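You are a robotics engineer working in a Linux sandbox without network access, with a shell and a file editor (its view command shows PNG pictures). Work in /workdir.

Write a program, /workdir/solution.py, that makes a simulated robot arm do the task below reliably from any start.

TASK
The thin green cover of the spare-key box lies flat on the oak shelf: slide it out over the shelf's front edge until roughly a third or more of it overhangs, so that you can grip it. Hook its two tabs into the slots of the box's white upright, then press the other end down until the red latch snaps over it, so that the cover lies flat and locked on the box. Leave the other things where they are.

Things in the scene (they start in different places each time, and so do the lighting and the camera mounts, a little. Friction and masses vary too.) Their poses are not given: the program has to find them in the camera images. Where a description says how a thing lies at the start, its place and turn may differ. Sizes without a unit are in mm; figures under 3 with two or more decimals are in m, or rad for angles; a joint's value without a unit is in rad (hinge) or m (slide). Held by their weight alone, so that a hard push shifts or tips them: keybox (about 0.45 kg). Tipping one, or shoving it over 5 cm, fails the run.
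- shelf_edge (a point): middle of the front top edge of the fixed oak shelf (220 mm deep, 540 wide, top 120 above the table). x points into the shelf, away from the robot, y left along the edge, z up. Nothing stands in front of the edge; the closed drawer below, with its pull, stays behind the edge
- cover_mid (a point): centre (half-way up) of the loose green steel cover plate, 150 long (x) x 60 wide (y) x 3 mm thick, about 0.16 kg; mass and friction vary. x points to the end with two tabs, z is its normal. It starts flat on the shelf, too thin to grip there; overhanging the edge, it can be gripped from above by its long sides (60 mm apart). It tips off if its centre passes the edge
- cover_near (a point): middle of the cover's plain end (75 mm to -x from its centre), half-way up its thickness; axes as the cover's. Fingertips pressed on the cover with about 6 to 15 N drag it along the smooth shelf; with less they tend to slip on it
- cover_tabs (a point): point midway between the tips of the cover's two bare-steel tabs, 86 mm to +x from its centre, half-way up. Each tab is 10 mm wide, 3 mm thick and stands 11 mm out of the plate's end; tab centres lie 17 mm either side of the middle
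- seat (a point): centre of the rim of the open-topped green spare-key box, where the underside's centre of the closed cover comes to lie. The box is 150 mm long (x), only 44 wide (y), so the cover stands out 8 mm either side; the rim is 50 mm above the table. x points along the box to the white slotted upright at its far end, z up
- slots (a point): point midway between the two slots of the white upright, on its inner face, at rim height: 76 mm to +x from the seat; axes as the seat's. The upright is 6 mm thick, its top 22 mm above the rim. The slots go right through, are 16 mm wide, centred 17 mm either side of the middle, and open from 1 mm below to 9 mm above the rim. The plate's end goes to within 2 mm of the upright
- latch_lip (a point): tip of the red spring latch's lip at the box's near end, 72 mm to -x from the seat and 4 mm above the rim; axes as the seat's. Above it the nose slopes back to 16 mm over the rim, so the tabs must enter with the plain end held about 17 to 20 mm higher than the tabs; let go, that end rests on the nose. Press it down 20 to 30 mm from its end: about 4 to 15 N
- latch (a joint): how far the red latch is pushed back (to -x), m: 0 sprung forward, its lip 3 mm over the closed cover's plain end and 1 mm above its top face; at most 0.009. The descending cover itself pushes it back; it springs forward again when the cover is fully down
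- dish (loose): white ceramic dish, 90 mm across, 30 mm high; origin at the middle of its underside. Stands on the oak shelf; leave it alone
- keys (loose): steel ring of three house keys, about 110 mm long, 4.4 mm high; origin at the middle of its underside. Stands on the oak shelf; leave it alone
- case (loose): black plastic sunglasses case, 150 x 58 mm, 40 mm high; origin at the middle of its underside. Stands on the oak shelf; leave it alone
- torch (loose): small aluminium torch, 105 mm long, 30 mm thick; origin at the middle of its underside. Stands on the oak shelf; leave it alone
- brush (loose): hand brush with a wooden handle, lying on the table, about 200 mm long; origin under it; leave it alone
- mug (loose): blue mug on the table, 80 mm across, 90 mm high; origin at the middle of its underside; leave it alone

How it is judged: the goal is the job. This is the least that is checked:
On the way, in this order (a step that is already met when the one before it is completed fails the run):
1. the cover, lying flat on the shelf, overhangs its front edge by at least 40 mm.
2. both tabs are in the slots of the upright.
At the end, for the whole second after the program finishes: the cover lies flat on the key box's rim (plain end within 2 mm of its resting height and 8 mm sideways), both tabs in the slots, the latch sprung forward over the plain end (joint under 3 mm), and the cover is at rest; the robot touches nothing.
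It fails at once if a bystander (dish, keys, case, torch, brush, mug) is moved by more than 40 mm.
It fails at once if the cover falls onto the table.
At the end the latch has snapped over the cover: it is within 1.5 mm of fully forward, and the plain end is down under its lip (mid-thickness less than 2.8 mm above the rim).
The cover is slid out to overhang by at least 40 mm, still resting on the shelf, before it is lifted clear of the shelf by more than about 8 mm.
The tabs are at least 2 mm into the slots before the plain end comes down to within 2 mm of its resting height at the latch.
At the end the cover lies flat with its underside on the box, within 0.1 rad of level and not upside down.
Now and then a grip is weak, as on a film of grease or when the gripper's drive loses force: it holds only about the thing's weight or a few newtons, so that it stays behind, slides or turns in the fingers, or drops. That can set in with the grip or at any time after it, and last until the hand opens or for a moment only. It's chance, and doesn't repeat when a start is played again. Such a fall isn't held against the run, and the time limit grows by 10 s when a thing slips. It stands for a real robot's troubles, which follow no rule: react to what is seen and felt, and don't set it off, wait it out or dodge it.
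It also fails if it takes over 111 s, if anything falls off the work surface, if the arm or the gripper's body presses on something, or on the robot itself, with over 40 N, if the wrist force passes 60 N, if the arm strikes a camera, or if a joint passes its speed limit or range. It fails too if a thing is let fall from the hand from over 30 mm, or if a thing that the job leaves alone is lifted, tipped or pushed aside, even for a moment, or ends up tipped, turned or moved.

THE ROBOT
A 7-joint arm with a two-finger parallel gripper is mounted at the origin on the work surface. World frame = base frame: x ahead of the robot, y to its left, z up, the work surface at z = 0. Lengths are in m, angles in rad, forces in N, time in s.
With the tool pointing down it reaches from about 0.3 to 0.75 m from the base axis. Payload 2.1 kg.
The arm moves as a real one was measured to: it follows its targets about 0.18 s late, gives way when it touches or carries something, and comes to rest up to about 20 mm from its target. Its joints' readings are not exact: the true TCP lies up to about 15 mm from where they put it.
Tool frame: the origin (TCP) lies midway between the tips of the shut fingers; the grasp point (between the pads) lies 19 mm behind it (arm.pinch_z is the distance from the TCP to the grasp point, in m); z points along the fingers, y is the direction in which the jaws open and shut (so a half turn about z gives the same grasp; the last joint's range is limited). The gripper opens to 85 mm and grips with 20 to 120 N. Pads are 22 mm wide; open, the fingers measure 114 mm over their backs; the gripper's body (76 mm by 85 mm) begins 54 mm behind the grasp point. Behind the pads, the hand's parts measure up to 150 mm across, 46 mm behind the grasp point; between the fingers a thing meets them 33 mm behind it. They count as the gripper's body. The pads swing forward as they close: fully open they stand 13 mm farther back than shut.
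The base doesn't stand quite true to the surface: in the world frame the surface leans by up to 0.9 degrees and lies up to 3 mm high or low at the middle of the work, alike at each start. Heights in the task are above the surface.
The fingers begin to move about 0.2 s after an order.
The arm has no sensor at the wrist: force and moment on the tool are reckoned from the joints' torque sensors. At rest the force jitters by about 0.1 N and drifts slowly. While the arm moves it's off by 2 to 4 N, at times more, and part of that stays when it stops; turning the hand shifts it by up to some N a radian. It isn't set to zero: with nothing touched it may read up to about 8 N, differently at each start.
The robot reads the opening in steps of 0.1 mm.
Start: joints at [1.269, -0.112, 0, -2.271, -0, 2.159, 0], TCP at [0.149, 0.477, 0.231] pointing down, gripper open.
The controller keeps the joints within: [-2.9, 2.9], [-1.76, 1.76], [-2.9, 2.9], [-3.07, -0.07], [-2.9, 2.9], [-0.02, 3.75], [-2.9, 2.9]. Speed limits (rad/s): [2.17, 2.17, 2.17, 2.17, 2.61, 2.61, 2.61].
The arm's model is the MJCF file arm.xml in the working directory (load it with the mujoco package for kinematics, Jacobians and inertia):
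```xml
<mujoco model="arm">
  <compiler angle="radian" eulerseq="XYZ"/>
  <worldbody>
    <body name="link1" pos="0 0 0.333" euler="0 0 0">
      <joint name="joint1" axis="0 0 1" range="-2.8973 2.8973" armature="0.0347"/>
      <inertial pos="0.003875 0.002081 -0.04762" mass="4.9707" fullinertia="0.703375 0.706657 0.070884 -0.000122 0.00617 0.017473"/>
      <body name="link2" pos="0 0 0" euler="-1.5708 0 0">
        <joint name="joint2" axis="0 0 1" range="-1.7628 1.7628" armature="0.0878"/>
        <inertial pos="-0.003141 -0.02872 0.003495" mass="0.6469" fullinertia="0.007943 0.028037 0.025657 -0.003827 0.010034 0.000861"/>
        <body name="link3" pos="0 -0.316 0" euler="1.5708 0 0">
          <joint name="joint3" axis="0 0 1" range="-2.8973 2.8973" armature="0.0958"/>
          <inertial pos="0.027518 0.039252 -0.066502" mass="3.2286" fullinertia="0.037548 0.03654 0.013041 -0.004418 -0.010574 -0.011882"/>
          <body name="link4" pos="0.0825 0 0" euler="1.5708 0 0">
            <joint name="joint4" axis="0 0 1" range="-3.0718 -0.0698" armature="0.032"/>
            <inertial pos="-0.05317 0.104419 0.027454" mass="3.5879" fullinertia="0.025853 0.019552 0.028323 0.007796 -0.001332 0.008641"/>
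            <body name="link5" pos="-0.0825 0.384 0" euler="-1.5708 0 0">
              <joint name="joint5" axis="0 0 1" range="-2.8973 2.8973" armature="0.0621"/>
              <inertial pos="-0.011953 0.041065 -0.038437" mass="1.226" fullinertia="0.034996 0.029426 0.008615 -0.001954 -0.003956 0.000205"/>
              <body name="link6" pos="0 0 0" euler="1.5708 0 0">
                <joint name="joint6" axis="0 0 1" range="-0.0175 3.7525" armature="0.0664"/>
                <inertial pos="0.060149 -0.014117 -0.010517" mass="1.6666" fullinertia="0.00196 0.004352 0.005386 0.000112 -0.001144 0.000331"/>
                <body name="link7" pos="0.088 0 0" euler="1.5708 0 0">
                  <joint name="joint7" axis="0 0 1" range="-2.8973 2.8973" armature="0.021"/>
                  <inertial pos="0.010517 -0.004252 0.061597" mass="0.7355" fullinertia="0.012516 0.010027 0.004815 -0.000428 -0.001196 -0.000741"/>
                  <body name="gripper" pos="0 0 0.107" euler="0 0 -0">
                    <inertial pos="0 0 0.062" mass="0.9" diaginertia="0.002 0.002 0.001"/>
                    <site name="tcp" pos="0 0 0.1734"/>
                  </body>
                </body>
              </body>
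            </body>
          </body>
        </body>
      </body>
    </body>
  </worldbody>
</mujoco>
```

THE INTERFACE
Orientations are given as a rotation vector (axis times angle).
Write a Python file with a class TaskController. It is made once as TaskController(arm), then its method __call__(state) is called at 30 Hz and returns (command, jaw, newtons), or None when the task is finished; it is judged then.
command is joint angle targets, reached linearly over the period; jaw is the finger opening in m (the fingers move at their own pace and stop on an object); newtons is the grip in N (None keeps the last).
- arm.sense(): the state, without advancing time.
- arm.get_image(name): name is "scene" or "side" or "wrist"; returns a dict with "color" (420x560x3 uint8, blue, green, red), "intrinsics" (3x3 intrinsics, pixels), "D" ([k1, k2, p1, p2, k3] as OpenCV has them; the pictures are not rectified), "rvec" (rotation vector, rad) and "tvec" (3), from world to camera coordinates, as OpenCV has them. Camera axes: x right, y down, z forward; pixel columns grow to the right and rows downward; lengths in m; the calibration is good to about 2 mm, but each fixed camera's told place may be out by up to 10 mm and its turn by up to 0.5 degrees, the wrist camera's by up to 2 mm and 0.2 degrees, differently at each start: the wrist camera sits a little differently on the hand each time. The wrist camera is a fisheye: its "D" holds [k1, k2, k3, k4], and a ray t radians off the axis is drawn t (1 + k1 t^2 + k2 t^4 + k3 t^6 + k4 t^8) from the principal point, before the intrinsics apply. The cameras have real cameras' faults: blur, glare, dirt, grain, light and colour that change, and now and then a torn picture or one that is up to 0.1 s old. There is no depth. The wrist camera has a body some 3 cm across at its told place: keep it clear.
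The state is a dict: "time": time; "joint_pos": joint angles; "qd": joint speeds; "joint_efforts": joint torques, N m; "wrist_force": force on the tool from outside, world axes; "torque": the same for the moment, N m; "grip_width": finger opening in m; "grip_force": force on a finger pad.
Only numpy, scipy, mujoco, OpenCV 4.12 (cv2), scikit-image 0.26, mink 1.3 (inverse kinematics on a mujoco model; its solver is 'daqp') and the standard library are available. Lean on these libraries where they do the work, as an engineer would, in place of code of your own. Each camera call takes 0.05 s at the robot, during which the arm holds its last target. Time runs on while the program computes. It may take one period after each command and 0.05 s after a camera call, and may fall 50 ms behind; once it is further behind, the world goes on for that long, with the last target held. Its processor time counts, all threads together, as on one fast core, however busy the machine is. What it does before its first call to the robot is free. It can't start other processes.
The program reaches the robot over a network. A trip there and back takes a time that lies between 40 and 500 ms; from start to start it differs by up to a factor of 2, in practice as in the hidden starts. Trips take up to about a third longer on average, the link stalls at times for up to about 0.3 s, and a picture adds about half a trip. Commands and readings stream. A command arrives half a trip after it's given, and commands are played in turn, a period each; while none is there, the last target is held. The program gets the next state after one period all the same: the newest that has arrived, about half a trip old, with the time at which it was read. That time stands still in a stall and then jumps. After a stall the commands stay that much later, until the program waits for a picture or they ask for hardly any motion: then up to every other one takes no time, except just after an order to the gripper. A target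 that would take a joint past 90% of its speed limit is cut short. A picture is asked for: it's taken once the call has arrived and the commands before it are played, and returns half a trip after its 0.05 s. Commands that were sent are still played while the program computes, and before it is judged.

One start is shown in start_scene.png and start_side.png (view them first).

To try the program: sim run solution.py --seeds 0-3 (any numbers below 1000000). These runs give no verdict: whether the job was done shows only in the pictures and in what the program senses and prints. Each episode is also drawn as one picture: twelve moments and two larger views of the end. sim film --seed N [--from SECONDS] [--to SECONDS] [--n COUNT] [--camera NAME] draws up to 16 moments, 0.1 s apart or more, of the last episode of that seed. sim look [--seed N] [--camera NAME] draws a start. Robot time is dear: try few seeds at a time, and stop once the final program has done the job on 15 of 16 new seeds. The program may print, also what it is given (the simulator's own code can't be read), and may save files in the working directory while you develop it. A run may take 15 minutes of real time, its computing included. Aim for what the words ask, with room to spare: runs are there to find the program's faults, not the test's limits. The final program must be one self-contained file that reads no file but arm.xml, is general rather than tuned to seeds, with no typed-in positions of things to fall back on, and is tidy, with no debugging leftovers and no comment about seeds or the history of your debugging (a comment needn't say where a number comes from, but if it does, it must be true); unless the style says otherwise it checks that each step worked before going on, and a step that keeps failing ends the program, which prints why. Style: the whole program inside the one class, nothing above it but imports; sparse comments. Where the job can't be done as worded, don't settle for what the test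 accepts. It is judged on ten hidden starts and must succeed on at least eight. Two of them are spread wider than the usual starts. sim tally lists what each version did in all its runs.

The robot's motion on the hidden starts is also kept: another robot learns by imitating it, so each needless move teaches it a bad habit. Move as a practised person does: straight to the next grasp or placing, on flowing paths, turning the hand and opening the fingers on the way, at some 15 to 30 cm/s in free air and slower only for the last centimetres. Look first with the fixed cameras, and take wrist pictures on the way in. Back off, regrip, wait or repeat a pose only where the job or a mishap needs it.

View /workdir/start_scene.png

View /workdir/start_side.png

```bash
cd /workdir; ls -la; cat arm.xml | head -5; sim --help; sim run --help; sim look --help; sim film --help; nproc; python -V
```

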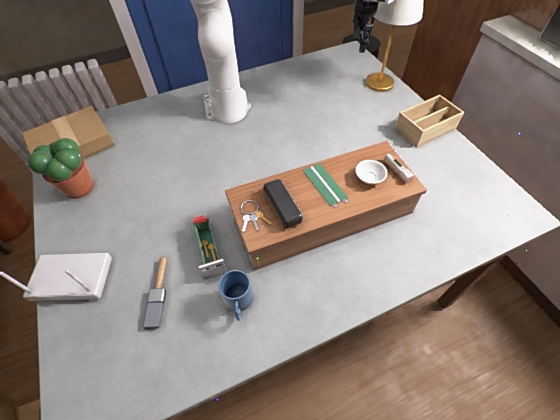

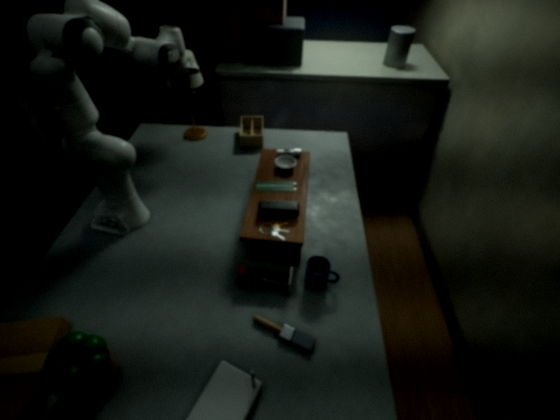

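```text
total 524
drwxr-xr-x  3 agent agent   4096 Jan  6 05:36 .
drwxr-xr-x 23 root  root    4096 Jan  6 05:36 ..
-rw-r--r--  1 agent agent   2535 Jan  1  1970 arm.xml
drwxr-xr-x  2 agent agent   4096 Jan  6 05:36 pics
-rw-r--r--  1 agent agent 279695 Jan  1  1970 start_scene.png
-rw-r--r--  1 agent agent 237031 Jan  1  1970 start_side.png
<mujoco model="arm">
  <compiler angle="radian" eulerseq="XYZ"/>
  <worldbody>
    <body name="link1" pos="0 0 0.333" euler="0 0 0">
      <joint name="joint1" axis="0 0 1" range="-2.8973 2.8973" armature="0.0347"/>
usage: sim [-h] {run,look,film,tally} ...

positional arguments:
  {run,look,film,tally}

options:
  -h, --help            show this help message and exit
usage: sim run [-h] [--seeds SEEDS] [--film] program

positional arguments:
  program

options:
  -h, --help     show this help message and exit
  --seeds SEEDS
  --film
usage: sim look [-h] [--seed SEED] [--camera CAMERA]

options:
  -h, --help       show this help message and exit
  --seed SEED
  --camera CAMERA
usage: sim film [-h] [--seed SEED] [--from START] [--to STOP] [--n N]
                [--camera CAMERA]

options:
  -h, --help       show this help message and exit
  --seed SEED
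  --from START
  --to STOP
  --n N
  --camera CAMERA
4
Python 3.13.15
```

```bash
cd /workdir; ls pics; for s in 0 1 2 3; do sim look --seed $s; done; sim look --seed 0 --camera wrist; ls -la pics; sim tally
```

```text
picture: /workdir/pics/look_1.png
picture: /workdir/pics/look_2.png
picture: /workdir/pics/look_3.png
picture: /workdir/pics/look_4.png
picture: /workdir/pics/look_5.png
total 1536
drwxr-xr-x 2 agent agent   4096 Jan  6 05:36 .
drwxr-xr-x 3 agent agent   4096 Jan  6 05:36 ..
-rw-r--r-- 1 agent agent 468820 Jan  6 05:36 look_1.png
-rw-r--r-- 1 agent agent 280351 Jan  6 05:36 look_2.png
-rw-r--r-- 1 agent agent 277211 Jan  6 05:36 look_3.png
-rw-r--r-- 1 agent agent 272805 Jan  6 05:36 look_4.png
-rw-r--r-- 1 agent agent 256978 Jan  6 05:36 look_5.png
no runs yet
```

View /workdir/pics/look_1.png

View /workdir/pics/look_2.png

View /workdir/pics/look_3.png

View /workdir/pics/look_5.png

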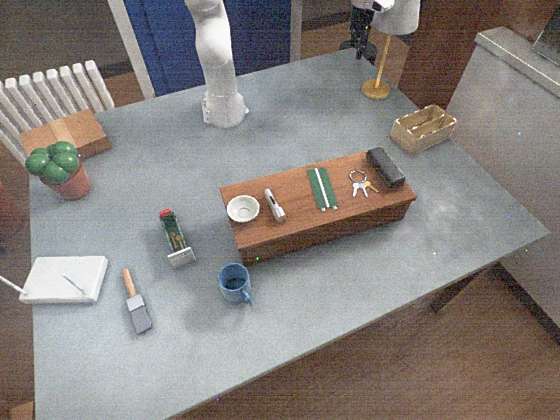

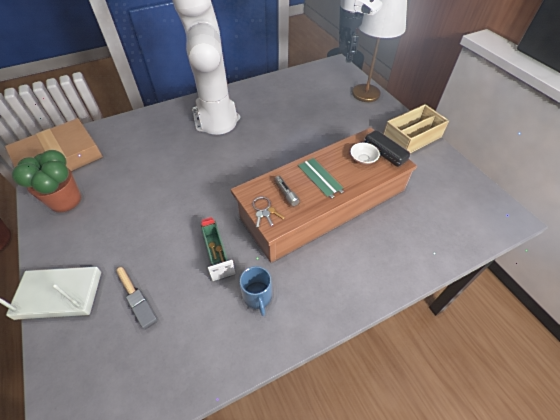

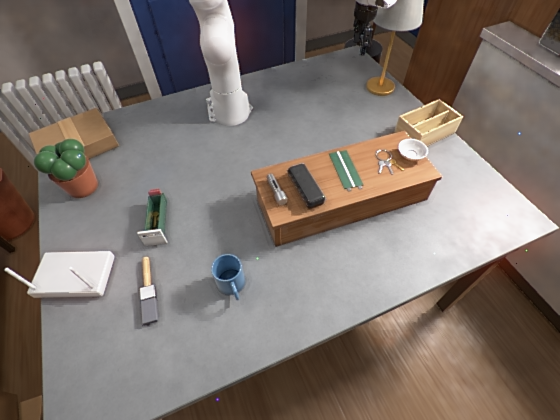

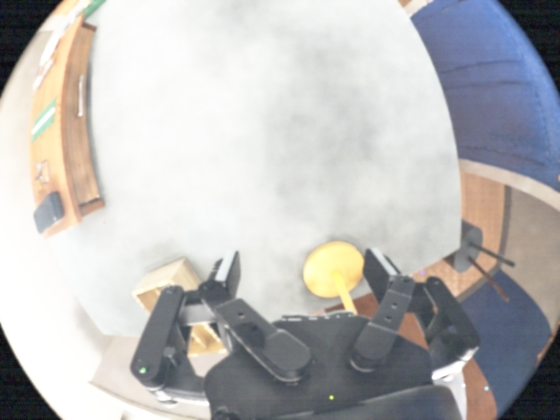

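```bash
mkdir -p /workdir/dev/data; cd /workdir; cat > dev/probe0.py <<'E'
import numpy as np, pickle, time, os
class TaskController:
    def __init__(s, arm):
        s.arm=arm
        print([a for a in dir(arm) if not a.startswith('_')], arm.pinch_z)
    def __call__(s, st):
        out={'st':st}
        print(st)
        for n in ['scene','side','wrist']:
            t=s.arm.sense()['time']
            im=s.arm.get_image(n); out[n]=im
            print(n,t,s.arm.sense()['time'],{k:np.round(v,4).tolist() for k,v in im.items() if k!='color'})
        k=len([f for f in os.listdir('/workdir/dev/data') if f.startswith('p0_')])
        pickle.dump(out,open(f'/workdir/dev/data/p0_{time.time():.3f}.pkl','wb'))
        return None
E
time sim run dev/probe0.py --seeds 0-3; ls dev/data pics
```

```text
seed 0: ran (2.99 s)
  peaks (forces smoothed over 0.04 s; joint_speed as a share of its limit): {'wrist_N': 0.04, 'joint_speed': 0.0}
  printed:
    ['IKError', 'get_image', 'pinch_z', 'sense'] 0.0187
    {'time': 0.0, 'joint_pos': array([ 1.26899021e+00, -1.08378046e-01,  1.92797872e-05, -2.27213904e+00,
           -3.85685817e-08,  2.15916973e+00,  1.91065993e-05]), 'qd': array([-9.13674219e-04, -3.50113001e-04, -5.87837171e-04,  8.13997441e-04,
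            8.51413226e-04,  1.78335749e-03,  1.42025996e-05]), 'joint_efforts': array([  0.85141113, -28.59501737,   0.69478106,  23.60866428,
             0.92539596,   2.11931024,  -0.22521088]), 'wrist_force': array([ 2.37664499,  2.76088622, -4.50921272]), 'torque': array([ 0.3528487 , -0.60328181, -0.18502817]), 'grip_force': 0.0, 'grip_width': 0.08536500000000001}
    scene 0.0 0.4083 {'intrinsics': [[343.7175, 0.0, 281.565], [0.0, 343.1925, 212.7812], [0.0, 0.0, 1.0]], 'D': [-0.0536, 0.0599, 0.0004, 0.0013, -0.0205], 'rvec': [2.1735, 1.3944, -0.4535], 'tvec': [-0.226, -0.3791, 1.398]}
    side 0.4083 0.9667 {'intrinsics': [[305.5733, 0.0, 277.6333], [0.0, 305.5733, 214.47], [0.0, 0.0, 1.0]], 'D': [0.0, 0.0, 0.0, 0.0, 0.0], 'rvec': [2.3537, 0.0829, -0.0357], 'tvec': [-0.5916, 0.0179, 1.2556]}
    wrist 0.9667 1.525 {'intrinsics': [[223.5, 0.0, 279.5], [0.0, 224.25, 209.5], [0.0, 0.0, 1.0]], 'D': [-0.0314, -0.0143, 0.0, 0.0], 'rvec': [-0.4625, -3.0293, -0.4496], 'tvec': [0.0142, -0.5139, 0.2314]}
seed 1: ran (2.89 s)
  peaks (forces smoothed over 0.04 s; joint_speed as a share of its limit): {'wrist_N': 0.04, 'joint_speed': 0.0}
  printed:
    ['IKError', 'get_image', 'pinch_z', 'sense'] 0.0187
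    {'time': 0.0, 'joint_pos': array([ 1.26900232e+00, -1.08366942e-01,  2.38248570e-06, -2.27215110e+00,
            3.38414628e-06,  2.15920178e+00, -4.84221556e-06]), 'qd': array([-7.65589842e-04,  2.59682981e-05,  1.34421115e-03,  1.69005736e-03,
            9.78529854e-04,  1.01468396e-03,  3.04326887e-04]), 'joint_efforts': array([  0.66664803, -27.15665982,   0.5608497 ,  24.63784229,
             0.52768235,   3.31194519,  -0.2213682 ]), 'wrist_force': array([-0.08809424, -3.92041784, -1.19752338]), 'torque': array([-0.18511062,  0.04943612, -0.17623163]), 'grip_force': 0.0, 'grip_width': 0.08536500000000001}
    scene 0.0 0.3583 {'intrinsics': [[343.7175, 0.0, 281.565], [0.0, 343.1925, 212.7812], [0.0, 0.0, 1.0]], 'D': [-0.0536, 0.0599, 0.0004, 0.0013, -0.0205], 'rvec': [2.1718, 1.3356, -0.4513], 'tvec': [-0.257, -0.3675, 1.3762]}
    side 0.3583 0.8833 {'intrinsics': [[305.5733, 0.0, 277.6333], [0.0, 305.5733, 214.47], [0.0, 0.0, 1.0]], 'D': [0.0, 0.0, 0.0, 0.0, 0.0], 'rvec': [2.3691, 0.0396, -0.052], 'tvec': [-0.592, 0.0425, 1.2561]}
    wrist 0.8833 1.4417 {'intrinsics': [[223.5, 0.0, 279.5], [0.0, 224.25, 209.5], [0.0, 0.0, 1.0]], 'D': [-0.0314, -0.0143, 0.0, 0.0], 'rvec': [-0.4625, -3.0293, -0.4496], 'tvec': [0.0142, -0.5139, 0.2314]}
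seed 2: ran (2.28 s)
  peaks (forces smoothed over 0.04 s; joint_speed as a share of its limit): {'wrist_N': 0.04, 'joint_speed': 0.0}
  printed:
    ['IKError', 'get_image', 'pinch_z', 'sense'] 0.0187
    {'time': 0.0, 'joint_pos': array([ 1.26901863e+00, -1.08366527e-01,  1.01752201e-05, -2.27214017e+00,
           -9.79813212e-06,  2.15921150e+00,  3.23259459e-06]), 'qd': array([ 7.30264962e-04,  4.30011259e-04,  8.57712719e-04,  7.57294110e-05,
            8.53519046e-04,  4.97973110e-04, -8.70529897e-06]), 'joint_efforts': array([ -0.04484891, -28.64613751,  -0.12731036,  24.90687384,
             0.29183315,   2.96841986,  -0.08320838]), 'wrist_force': array([-0.19385106, -0.43464215, -4.21255814]), 'torque': array([ 0.14753947,  0.29640702, -0.03973411]), 'grip_force': 0.0, 'grip_width': 0.08536500000000001}
    scene 0.0 0.225 {'intrinsics': [[343.7175, 0.0, 281.565], [0.0, 343.1925, 212.7812], [0.0, 0.0, 1.0]], 'D': [-0.0536, 0.0599, 0.0004, 0.0013, -0.0205], 'rvec': [2.1721, 1.4072, -0.4753], 'tvec': [-0.2137, -0.3997, 1.3951]}
    side 0.225 0.5583 {'intrinsics': [[305.5733, 0.0, 277.6333], [0.0, 305.5733, 214.47], [0.0, 0.0, 1.0]], 'D': [0.0, 0.0, 0.0, 0.0, 0.0], 'rvec': [2.3928, 0.0736, -0.0164], 'tvec': [-0.6104, 0.011, 1.2589]}
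    wrist 0.5583 0.8833 {'intrinsics': [[223.5, 0.0, 279.5], [0.0, 224.25, 209.5], [0.0, 0.0, 1.0]], 'D': [-0.0314, -0.0143, 0.0, 0.0], 'rvec': [-0.4625, -3.0293, -0.4496], 'tvec': [0.0142, -0.5139, 0.2314]}
seed 3: ran (2.47 s)
  peaks (forces smoothed over 0.04 s; joint_speed as a share of its limit): {'wrist_N': 0.04, 'joint_speed': 0.0}
  printed:
    ['IKError', 'get_image', 'pinch_z', 'sense'] 0.0187
    {'time': 0.0, 'joint_pos': array([ 1.26900688e+00, -1.08368707e-01, -1.92650003e-06, -2.27214155e+00,
            1.96914435e-05,  2.15919540e+00,  7.05321878e-06]), 'qd': array([ 2.01665356e-04,  6.29873672e-04,  5.09943766e-05,  3.11510796e-04,
            3.62900591e-04, -3.70152517e-04, -1.40765215e-04]), 'joint_efforts': array([  0.67716544, -25.64517005,   0.55265303,  21.61528067,
             0.6979057 ,   2.14789416,  -0.08426209]), 'wrist_force': array([1.69486015, 0.848142  , 1.82819875]), 'torque': array([ 0.11588691, -0.14921062, -0.0484394 ]), 'grip_force': 0.0, 'grip_width': 0.08536500000000001}
    scene 0.0 0.2583 {'intrinsics': [[343.7175, 0.0, 281.565], [0.0, 343.1925, 212.7812], [0.0, 0.0, 1.0]], 'D': [-0.0536, 0.0599, 0.0004, 0.0013, -0.0205], 'rvec': [2.1763, 1.3945, -0.4666], 'tvec': [-0.2174, -0.4015, 1.3982]}
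    side 0.2583 0.6583 {'intrinsics': [[305.5733, 0.0, 277.6333], [0.0, 305.5733, 214.47], [0.0, 0.0, 1.0]], 'D': [0.0, 0.0, 0.0, 0.0, 0.0], 'rvec': [2.3715, 0.0754, -0.0256], 'tvec': [-0.5844, 0.0201, 1.2318]}
    wrist 0.6583 1.05 {'intrinsics': [[223.5, 0.0, 279.5], [0.0, 224.25, 209.5], [0.0, 0.0, 1.0]], 'D': [-0.0314, -0.0143, 0.0, 0.0], 'rvec': [-0.4625, -3.0293, -0.4496], 'tvec': [0.0142, -0.5139, 0.2314]}
4 run
dev/data:
p0_1799213860.628.pkl
p0_1799213860.681.pkl
p0_1799213860.915.pkl
p0_1799213861.002.pkl

pics:
look_1.png
look_2.png
look_3.png
look_4.png
look_5.png

real	0m4.548s
user	0m0.020s
sys	0m0.008s
```

```bash
cd /workdir; cat > dev/a0.py <<'E'
import numpy as np, pickle, glob, cv2, mujoco
from scipy.spatial.transform import Rotation as Ro
np.set_printoptions(precision=4,suppress=True)
m=mujoco.MjModel.from_xml_path('arm.xml');d=mujoco.MjData(m)
rows=[]
for f in sorted(glob.glob('dev/data/p0_*')):
    o=pickle.load(open(f,'rb'))
    d.qpos[:]=o['st']['joint_pos'];mujoco.mj_kinematics(m,d)
    p=d.site_xpos[0];R=d.site_xmat[0].reshape(3,3)
    for n in['scene','side','wrist']:
        Rc=Ro.from_rotvec(np.ravel(o[n]['rvec'])).as_matrix();c=-Rc.T@np.ravel(o[n]['tvec'])
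        print(n,c)
    print(p,R);print('cam in tool',R.T@(c-p),'\n',R.T@Rc.T)
    rows.append(np.hstack([o[n]['color'] for n in['scene','side','wrist']]))
cv2.imwrite('dev/v.png',np.vstack(rows))
E
python dev/a0.py
```

View /workdir/dev/v.png

```text
scene [ 1.1358 -0.2638  0.8966]
side [ 0.6323 -0.8045  0.9012]
wrist [0.1402 0.4009 0.3706]
[0.1483 0.4765 0.2291] [[ 0.2972  0.9548 -0.0014]
 [ 0.9548 -0.2972 -0.0044]
 [-0.0046 -0.     -1.    ]]
cam in tool [-0.0753  0.0147 -0.1412] 
 [[ 0.0012  0.9555  0.2948]
 [-1.      0.0011  0.0004]
 [ 0.0001 -0.2948  0.9555]]
scene [ 1.1352 -0.2493  0.8949]
side [ 0.6501 -0.8116  0.936 ]
wrist [0.1402 0.4009 0.3706]
[0.1483 0.4766 0.2291] [[ 0.2972  0.9548 -0.0014]
 [ 0.9548 -0.2972 -0.0044]
 [-0.0046  0.     -1.    ]]
cam in tool [-0.0753  0.0147 -0.1412] 
 [[ 0.0013  0.9556  0.2948]
 [-1.      0.0012  0.0004]
 [ 0.0001 -0.2948  0.9556]]
scene [ 1.1173 -0.2585  0.9133]
side [ 0.6529 -0.8322  0.8988]
wrist [0.1402 0.4009 0.3706]
[0.1483 0.4765 0.2291] [[ 0.2972  0.9548 -0.0014]
 [ 0.9548 -0.2972 -0.0044]
 [-0.0046 -0.     -1.    ]]
cam in tool [-0.0752  0.0147 -0.1412] 
 [[ 0.0012  0.9555  0.2948]
 [-1.      0.0011  0.0004]
 [ 0.0001 -0.2948  0.9555]]
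scene [ 1.1216 -0.2791  0.8712]
side [ 0.6526 -0.8182  0.9136]
wrist [0.1402 0.4009 0.3706]
[0.1483 0.4765 0.2291] [[ 0.2972  0.9548 -0.0014]
 [ 0.9548 -0.2972 -0.0044]
 [-0.0046 -0.     -1.    ]]
cam in tool [-0.0752  0.0147 -0.1412] 
 [[ 0.0012  0.9555  0.2948]
 [-1.      0.0012  0.0004]
 [ 0.0001 -0.2948  0.9555]]
```

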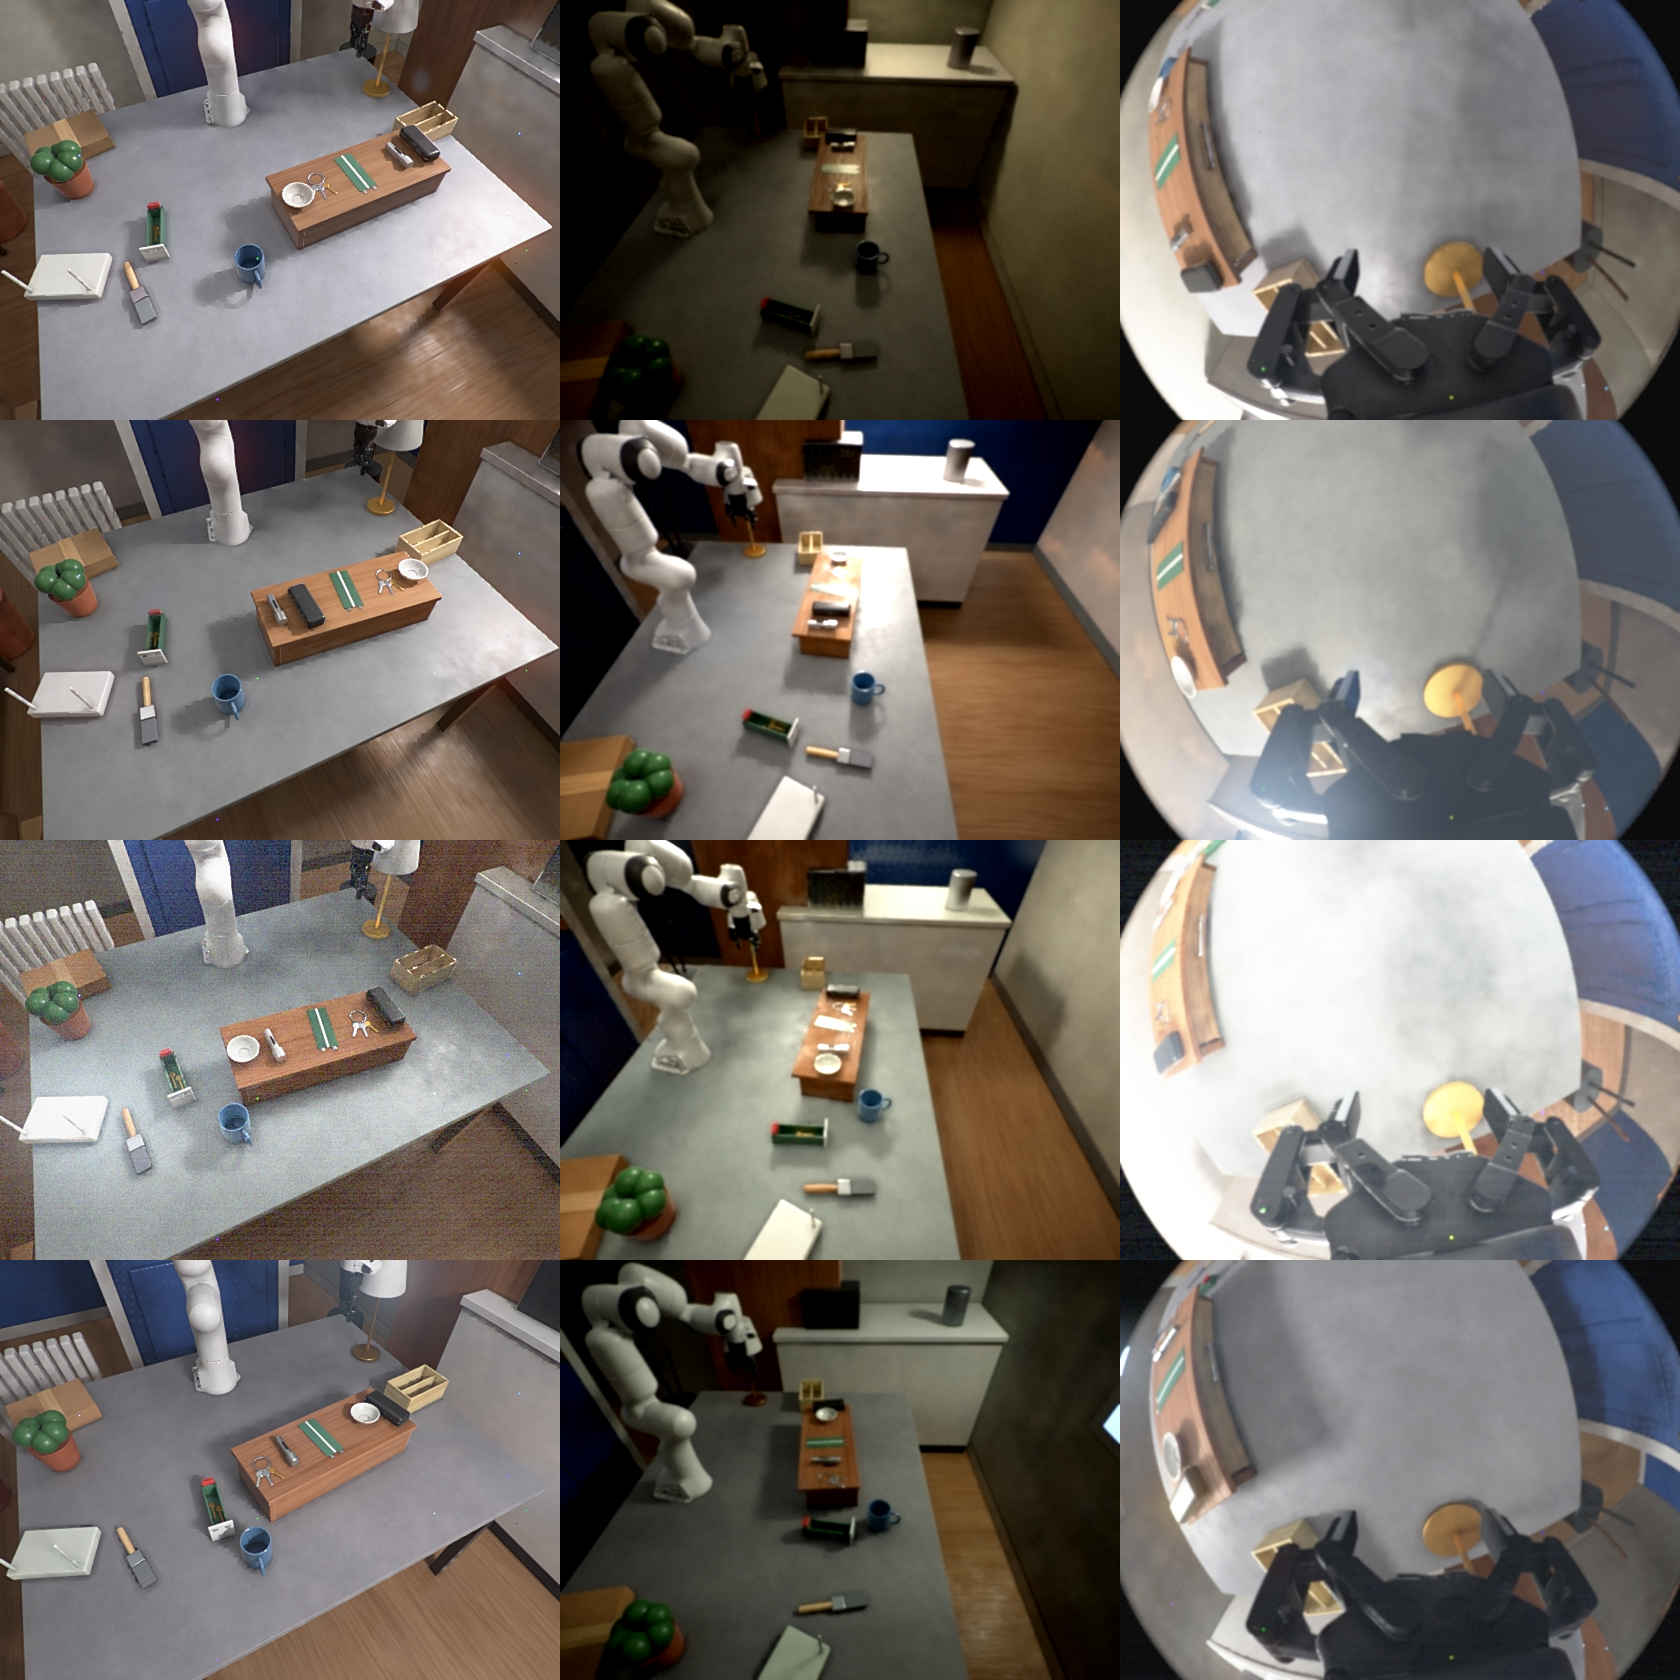

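```bash
cd /workdir; cat > dev/a1.py <<'E'
import numpy as np, pickle, glob, cv2
rows=[]
def top(im,z,x0,x1,y0,y1,res):
    X,Y=np.meshgrid(np.arange(x1,x0,-res),np.arange(y1,y0,-res),indexing='ij')
    P=np.stack([X,Y,X*0+z],-1).reshape(-1,3)
    uv=cv2.projectPoints(P,np.array(im['rvec']),np.array(im['tvec']),np.array(im['intrinsics']),np.array(im['D']))[0].reshape(*X.shape,2).astype(np.float32)
    return cv2.remap(im['color'],uv[...,0],uv[...,1],cv2.INTER_CUBIC)
for f in sorted(glob.glob('dev/data/p0_*')):
    o=pickle.load(open(f,'rb'))
    rows.append(np.hstack([top(o['scene'],.12,.4,.8,-.2,.5,.001),top(o['scene'],.05,.3,.7,-.55,-.1,.001),top(o['side'],.05,.3,.7,-.55,-.1,.001)]))
cv2.imwrite('dev/v.png',np.vstack(rows))
E
python dev/a1.py
```

View /workdir/dev/v.png

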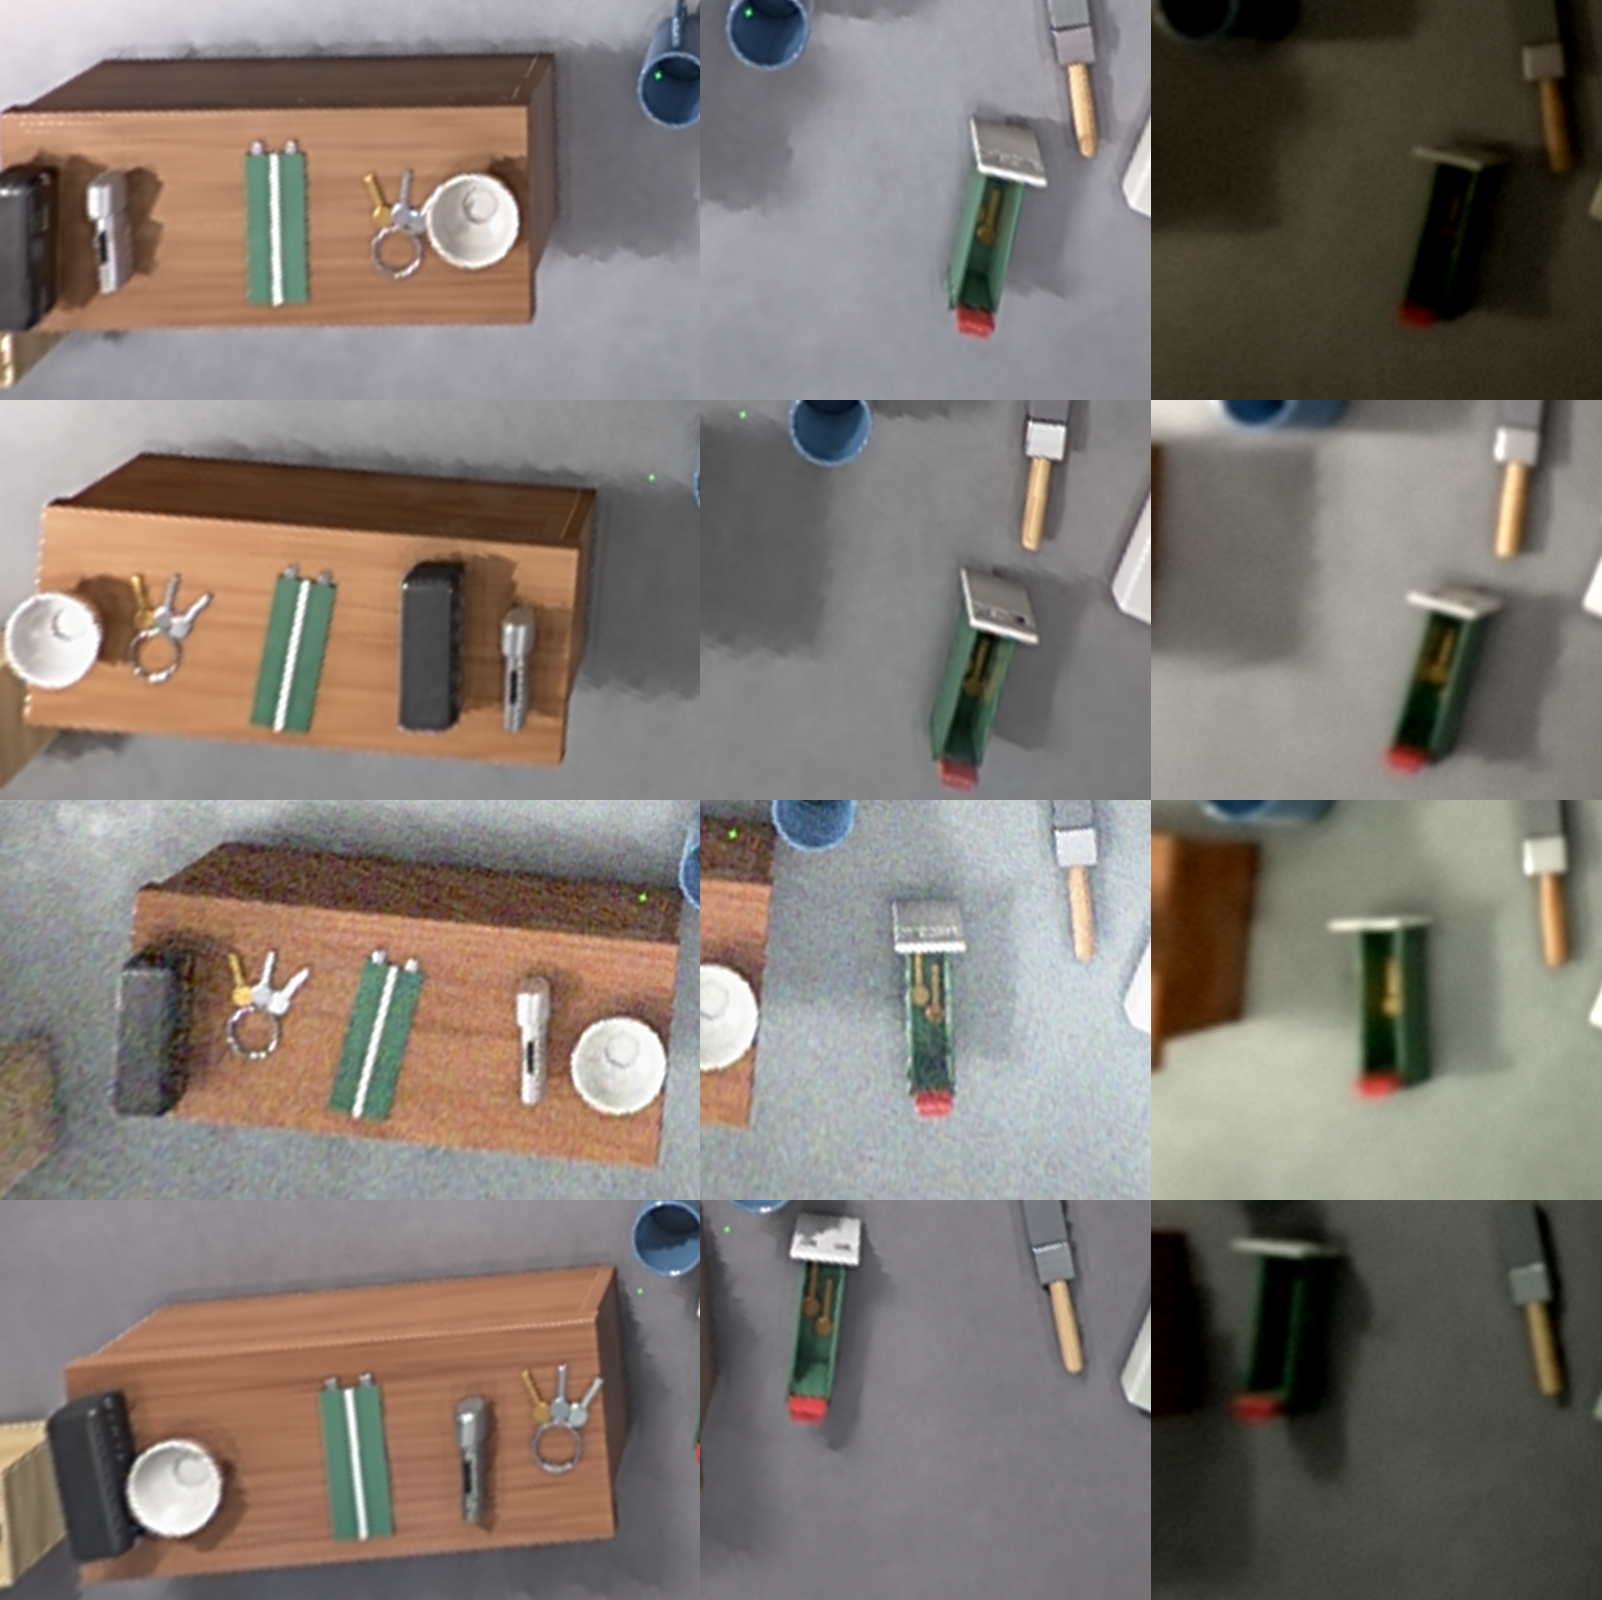

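```bash
cd /workdir; cat > dev/probe1.py <<'E'
import numpy as np, pickle, time, mujoco, mink
from scipy.spatial.transform import Rotation as Ro
class TaskController:
    def __init__(s, arm):
        s.arm=arm
        s.m=mujoco.MjModel.from_xml_path('arm.xml'); s.cfg=mink.Configuration(s.m)
        s.task=mink.FrameTask('tcp','site',1.,1.)
        s.post=mink.PostureTask(s.m,cost=[0,0,.05,0,0,0,0]); s.post.set_target(np.zeros(7))
        s.log=[];s.ims=[];s.g=None;s.jaw=.085
    def ik(s,p,R):
        s.task.set_target(mink.SE3.from_rotation_and_translation(mink.SO3.from_matrix(R),p))
        for _ in range(3):
            s.cfg.integrate_inplace(mink.solve_ik(s.cfg,[s.task,s.post],1.,'daqp',1e-6),1.)
        return s.cfg.q.copy()
    def R(s,yaw,pitch=0): return Ro.from_euler('ZY',[yaw,pitch]).as_matrix()@np.diag([1,-1,-1.])
    def move(s,x,T,lin=False):
        x=np.array(x,float);a=s.x.copy();n=int(T*30)
        for i in range(1,n+1):
            u=i/n;u=u if lin else u**3*(10-15*u+6*u*u)
            s.x=a+(x-a)*u
            yield s.ik(s.x[:3],s.R(*s.x[3:]))
    def wait(s,T):
        for i in range(int(T*30)): yield s.cfg.q.copy()
    def pic(s,*names):
        for n in names:
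            t=s.arm.sense()['time'];im=s.arm.get_image(n);im['name']=n;im['t0']=t;im['st']=s.arm.sense();im['k']=len(s.log);s.ims.append(im)
    def run(s):
        s.cfg.update(s.st['joint_pos']);T=s.cfg.get_transform_frame_to_world('tcp','site')
        s.x=np.r_[T.translation(),1.269,0]
        s.pic('scene')
        s.jaw=.03
        yield from s.move([.52,.124,.25,-.21,0],2.5); yield from s.wait(.7); s.pic('wrist')
        yield from s.move([.56,.124,.16,-.21,0],1); yield from s.wait(.7); s.pic('wrist')
        f0=s.st['wrist_force'][2]
        while s.st['wrist_force'][2]-f0<11 and s.x[2]>.07:
            yield from s.move(s.x-[0,0,.0015,0,0],.1,True)
        yield from s.wait(.7); s.pic('wrist')
        yield from s.move(s.x+[-.07*.978,.07*.21,0,0,0],2); yield from s.wait(.7); s.pic('wrist')
        yield from s.move([s.x[0],s.x[1],.18,-.21,0],1); s.jaw=.085
        yield from s.move([.45,.145,.17,-.21,0],.7); yield from s.wait(.7); s.pic('wrist','scene')
        yield from s.move([.44,-.25,.2,0,0],2.2); yield from s.wait(.7); s.pic('wrist')
        yield from s.move([.44,-.33,.13,0,0],1); yield from s.wait(.7); s.pic('wrist')
        yield from s.move([.52,-.33,.10,0,0],1); yield from s.wait(.7); s.pic('wrist')
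        yield from s.move([.50,-.27,.10,0,0],1); yield from s.wait(.7); s.pic('wrist')
        yield from s.move([.43,-.33,.095,0,0],1); yield from s.wait(.7); s.pic('wrist','scene','side')
        for d in ([0,0,.03],[0,.03,0],[0,-.03,0],[.03,0,0],[-.03,0,0],[0,0,-.03]):
            yield from s.move(s.x+np.r_[d,0,0],1.5,True)
        yield from s.wait(.7)
    def __call__(s, st):
        s.st=st
        if s.g is None: s.g=s.run()
        q=next(s.g,None)
        if q is None:
            pickle.dump((s.log,s.ims),open('/workdir/dev/data/p1.pkl','wb'));return None
        s.log.append(dict(st,cmd=q,x=s.x.copy(),jaw=s.jaw))
        return q,s.jaw,40
E
time sim run dev/probe1.py --seeds 0; python -c "import matplotlib; print(matplotlib.__version__)"
```

```text
seed 0: ran (42.98 s)
  peaks (forces smoothed over 0.04 s; joint_speed as a share of its limit): {'wrist_N': 16.6, 'joint_speed': 0.39}
seed 0 drawn, picture: /workdir/pics/film_5_0.png
1 run

real	0m37.869s
user	0m0.024s
sys	0m0.008s
Traceback (most recent call last):
  File "<string>", line 1, in <module>
    import matplotlib; print(matplotlib.__version__)
    ^^^^^^^^^^^^^^^^^
ModuleNotFoundError: No module named 'matplotlib'
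```

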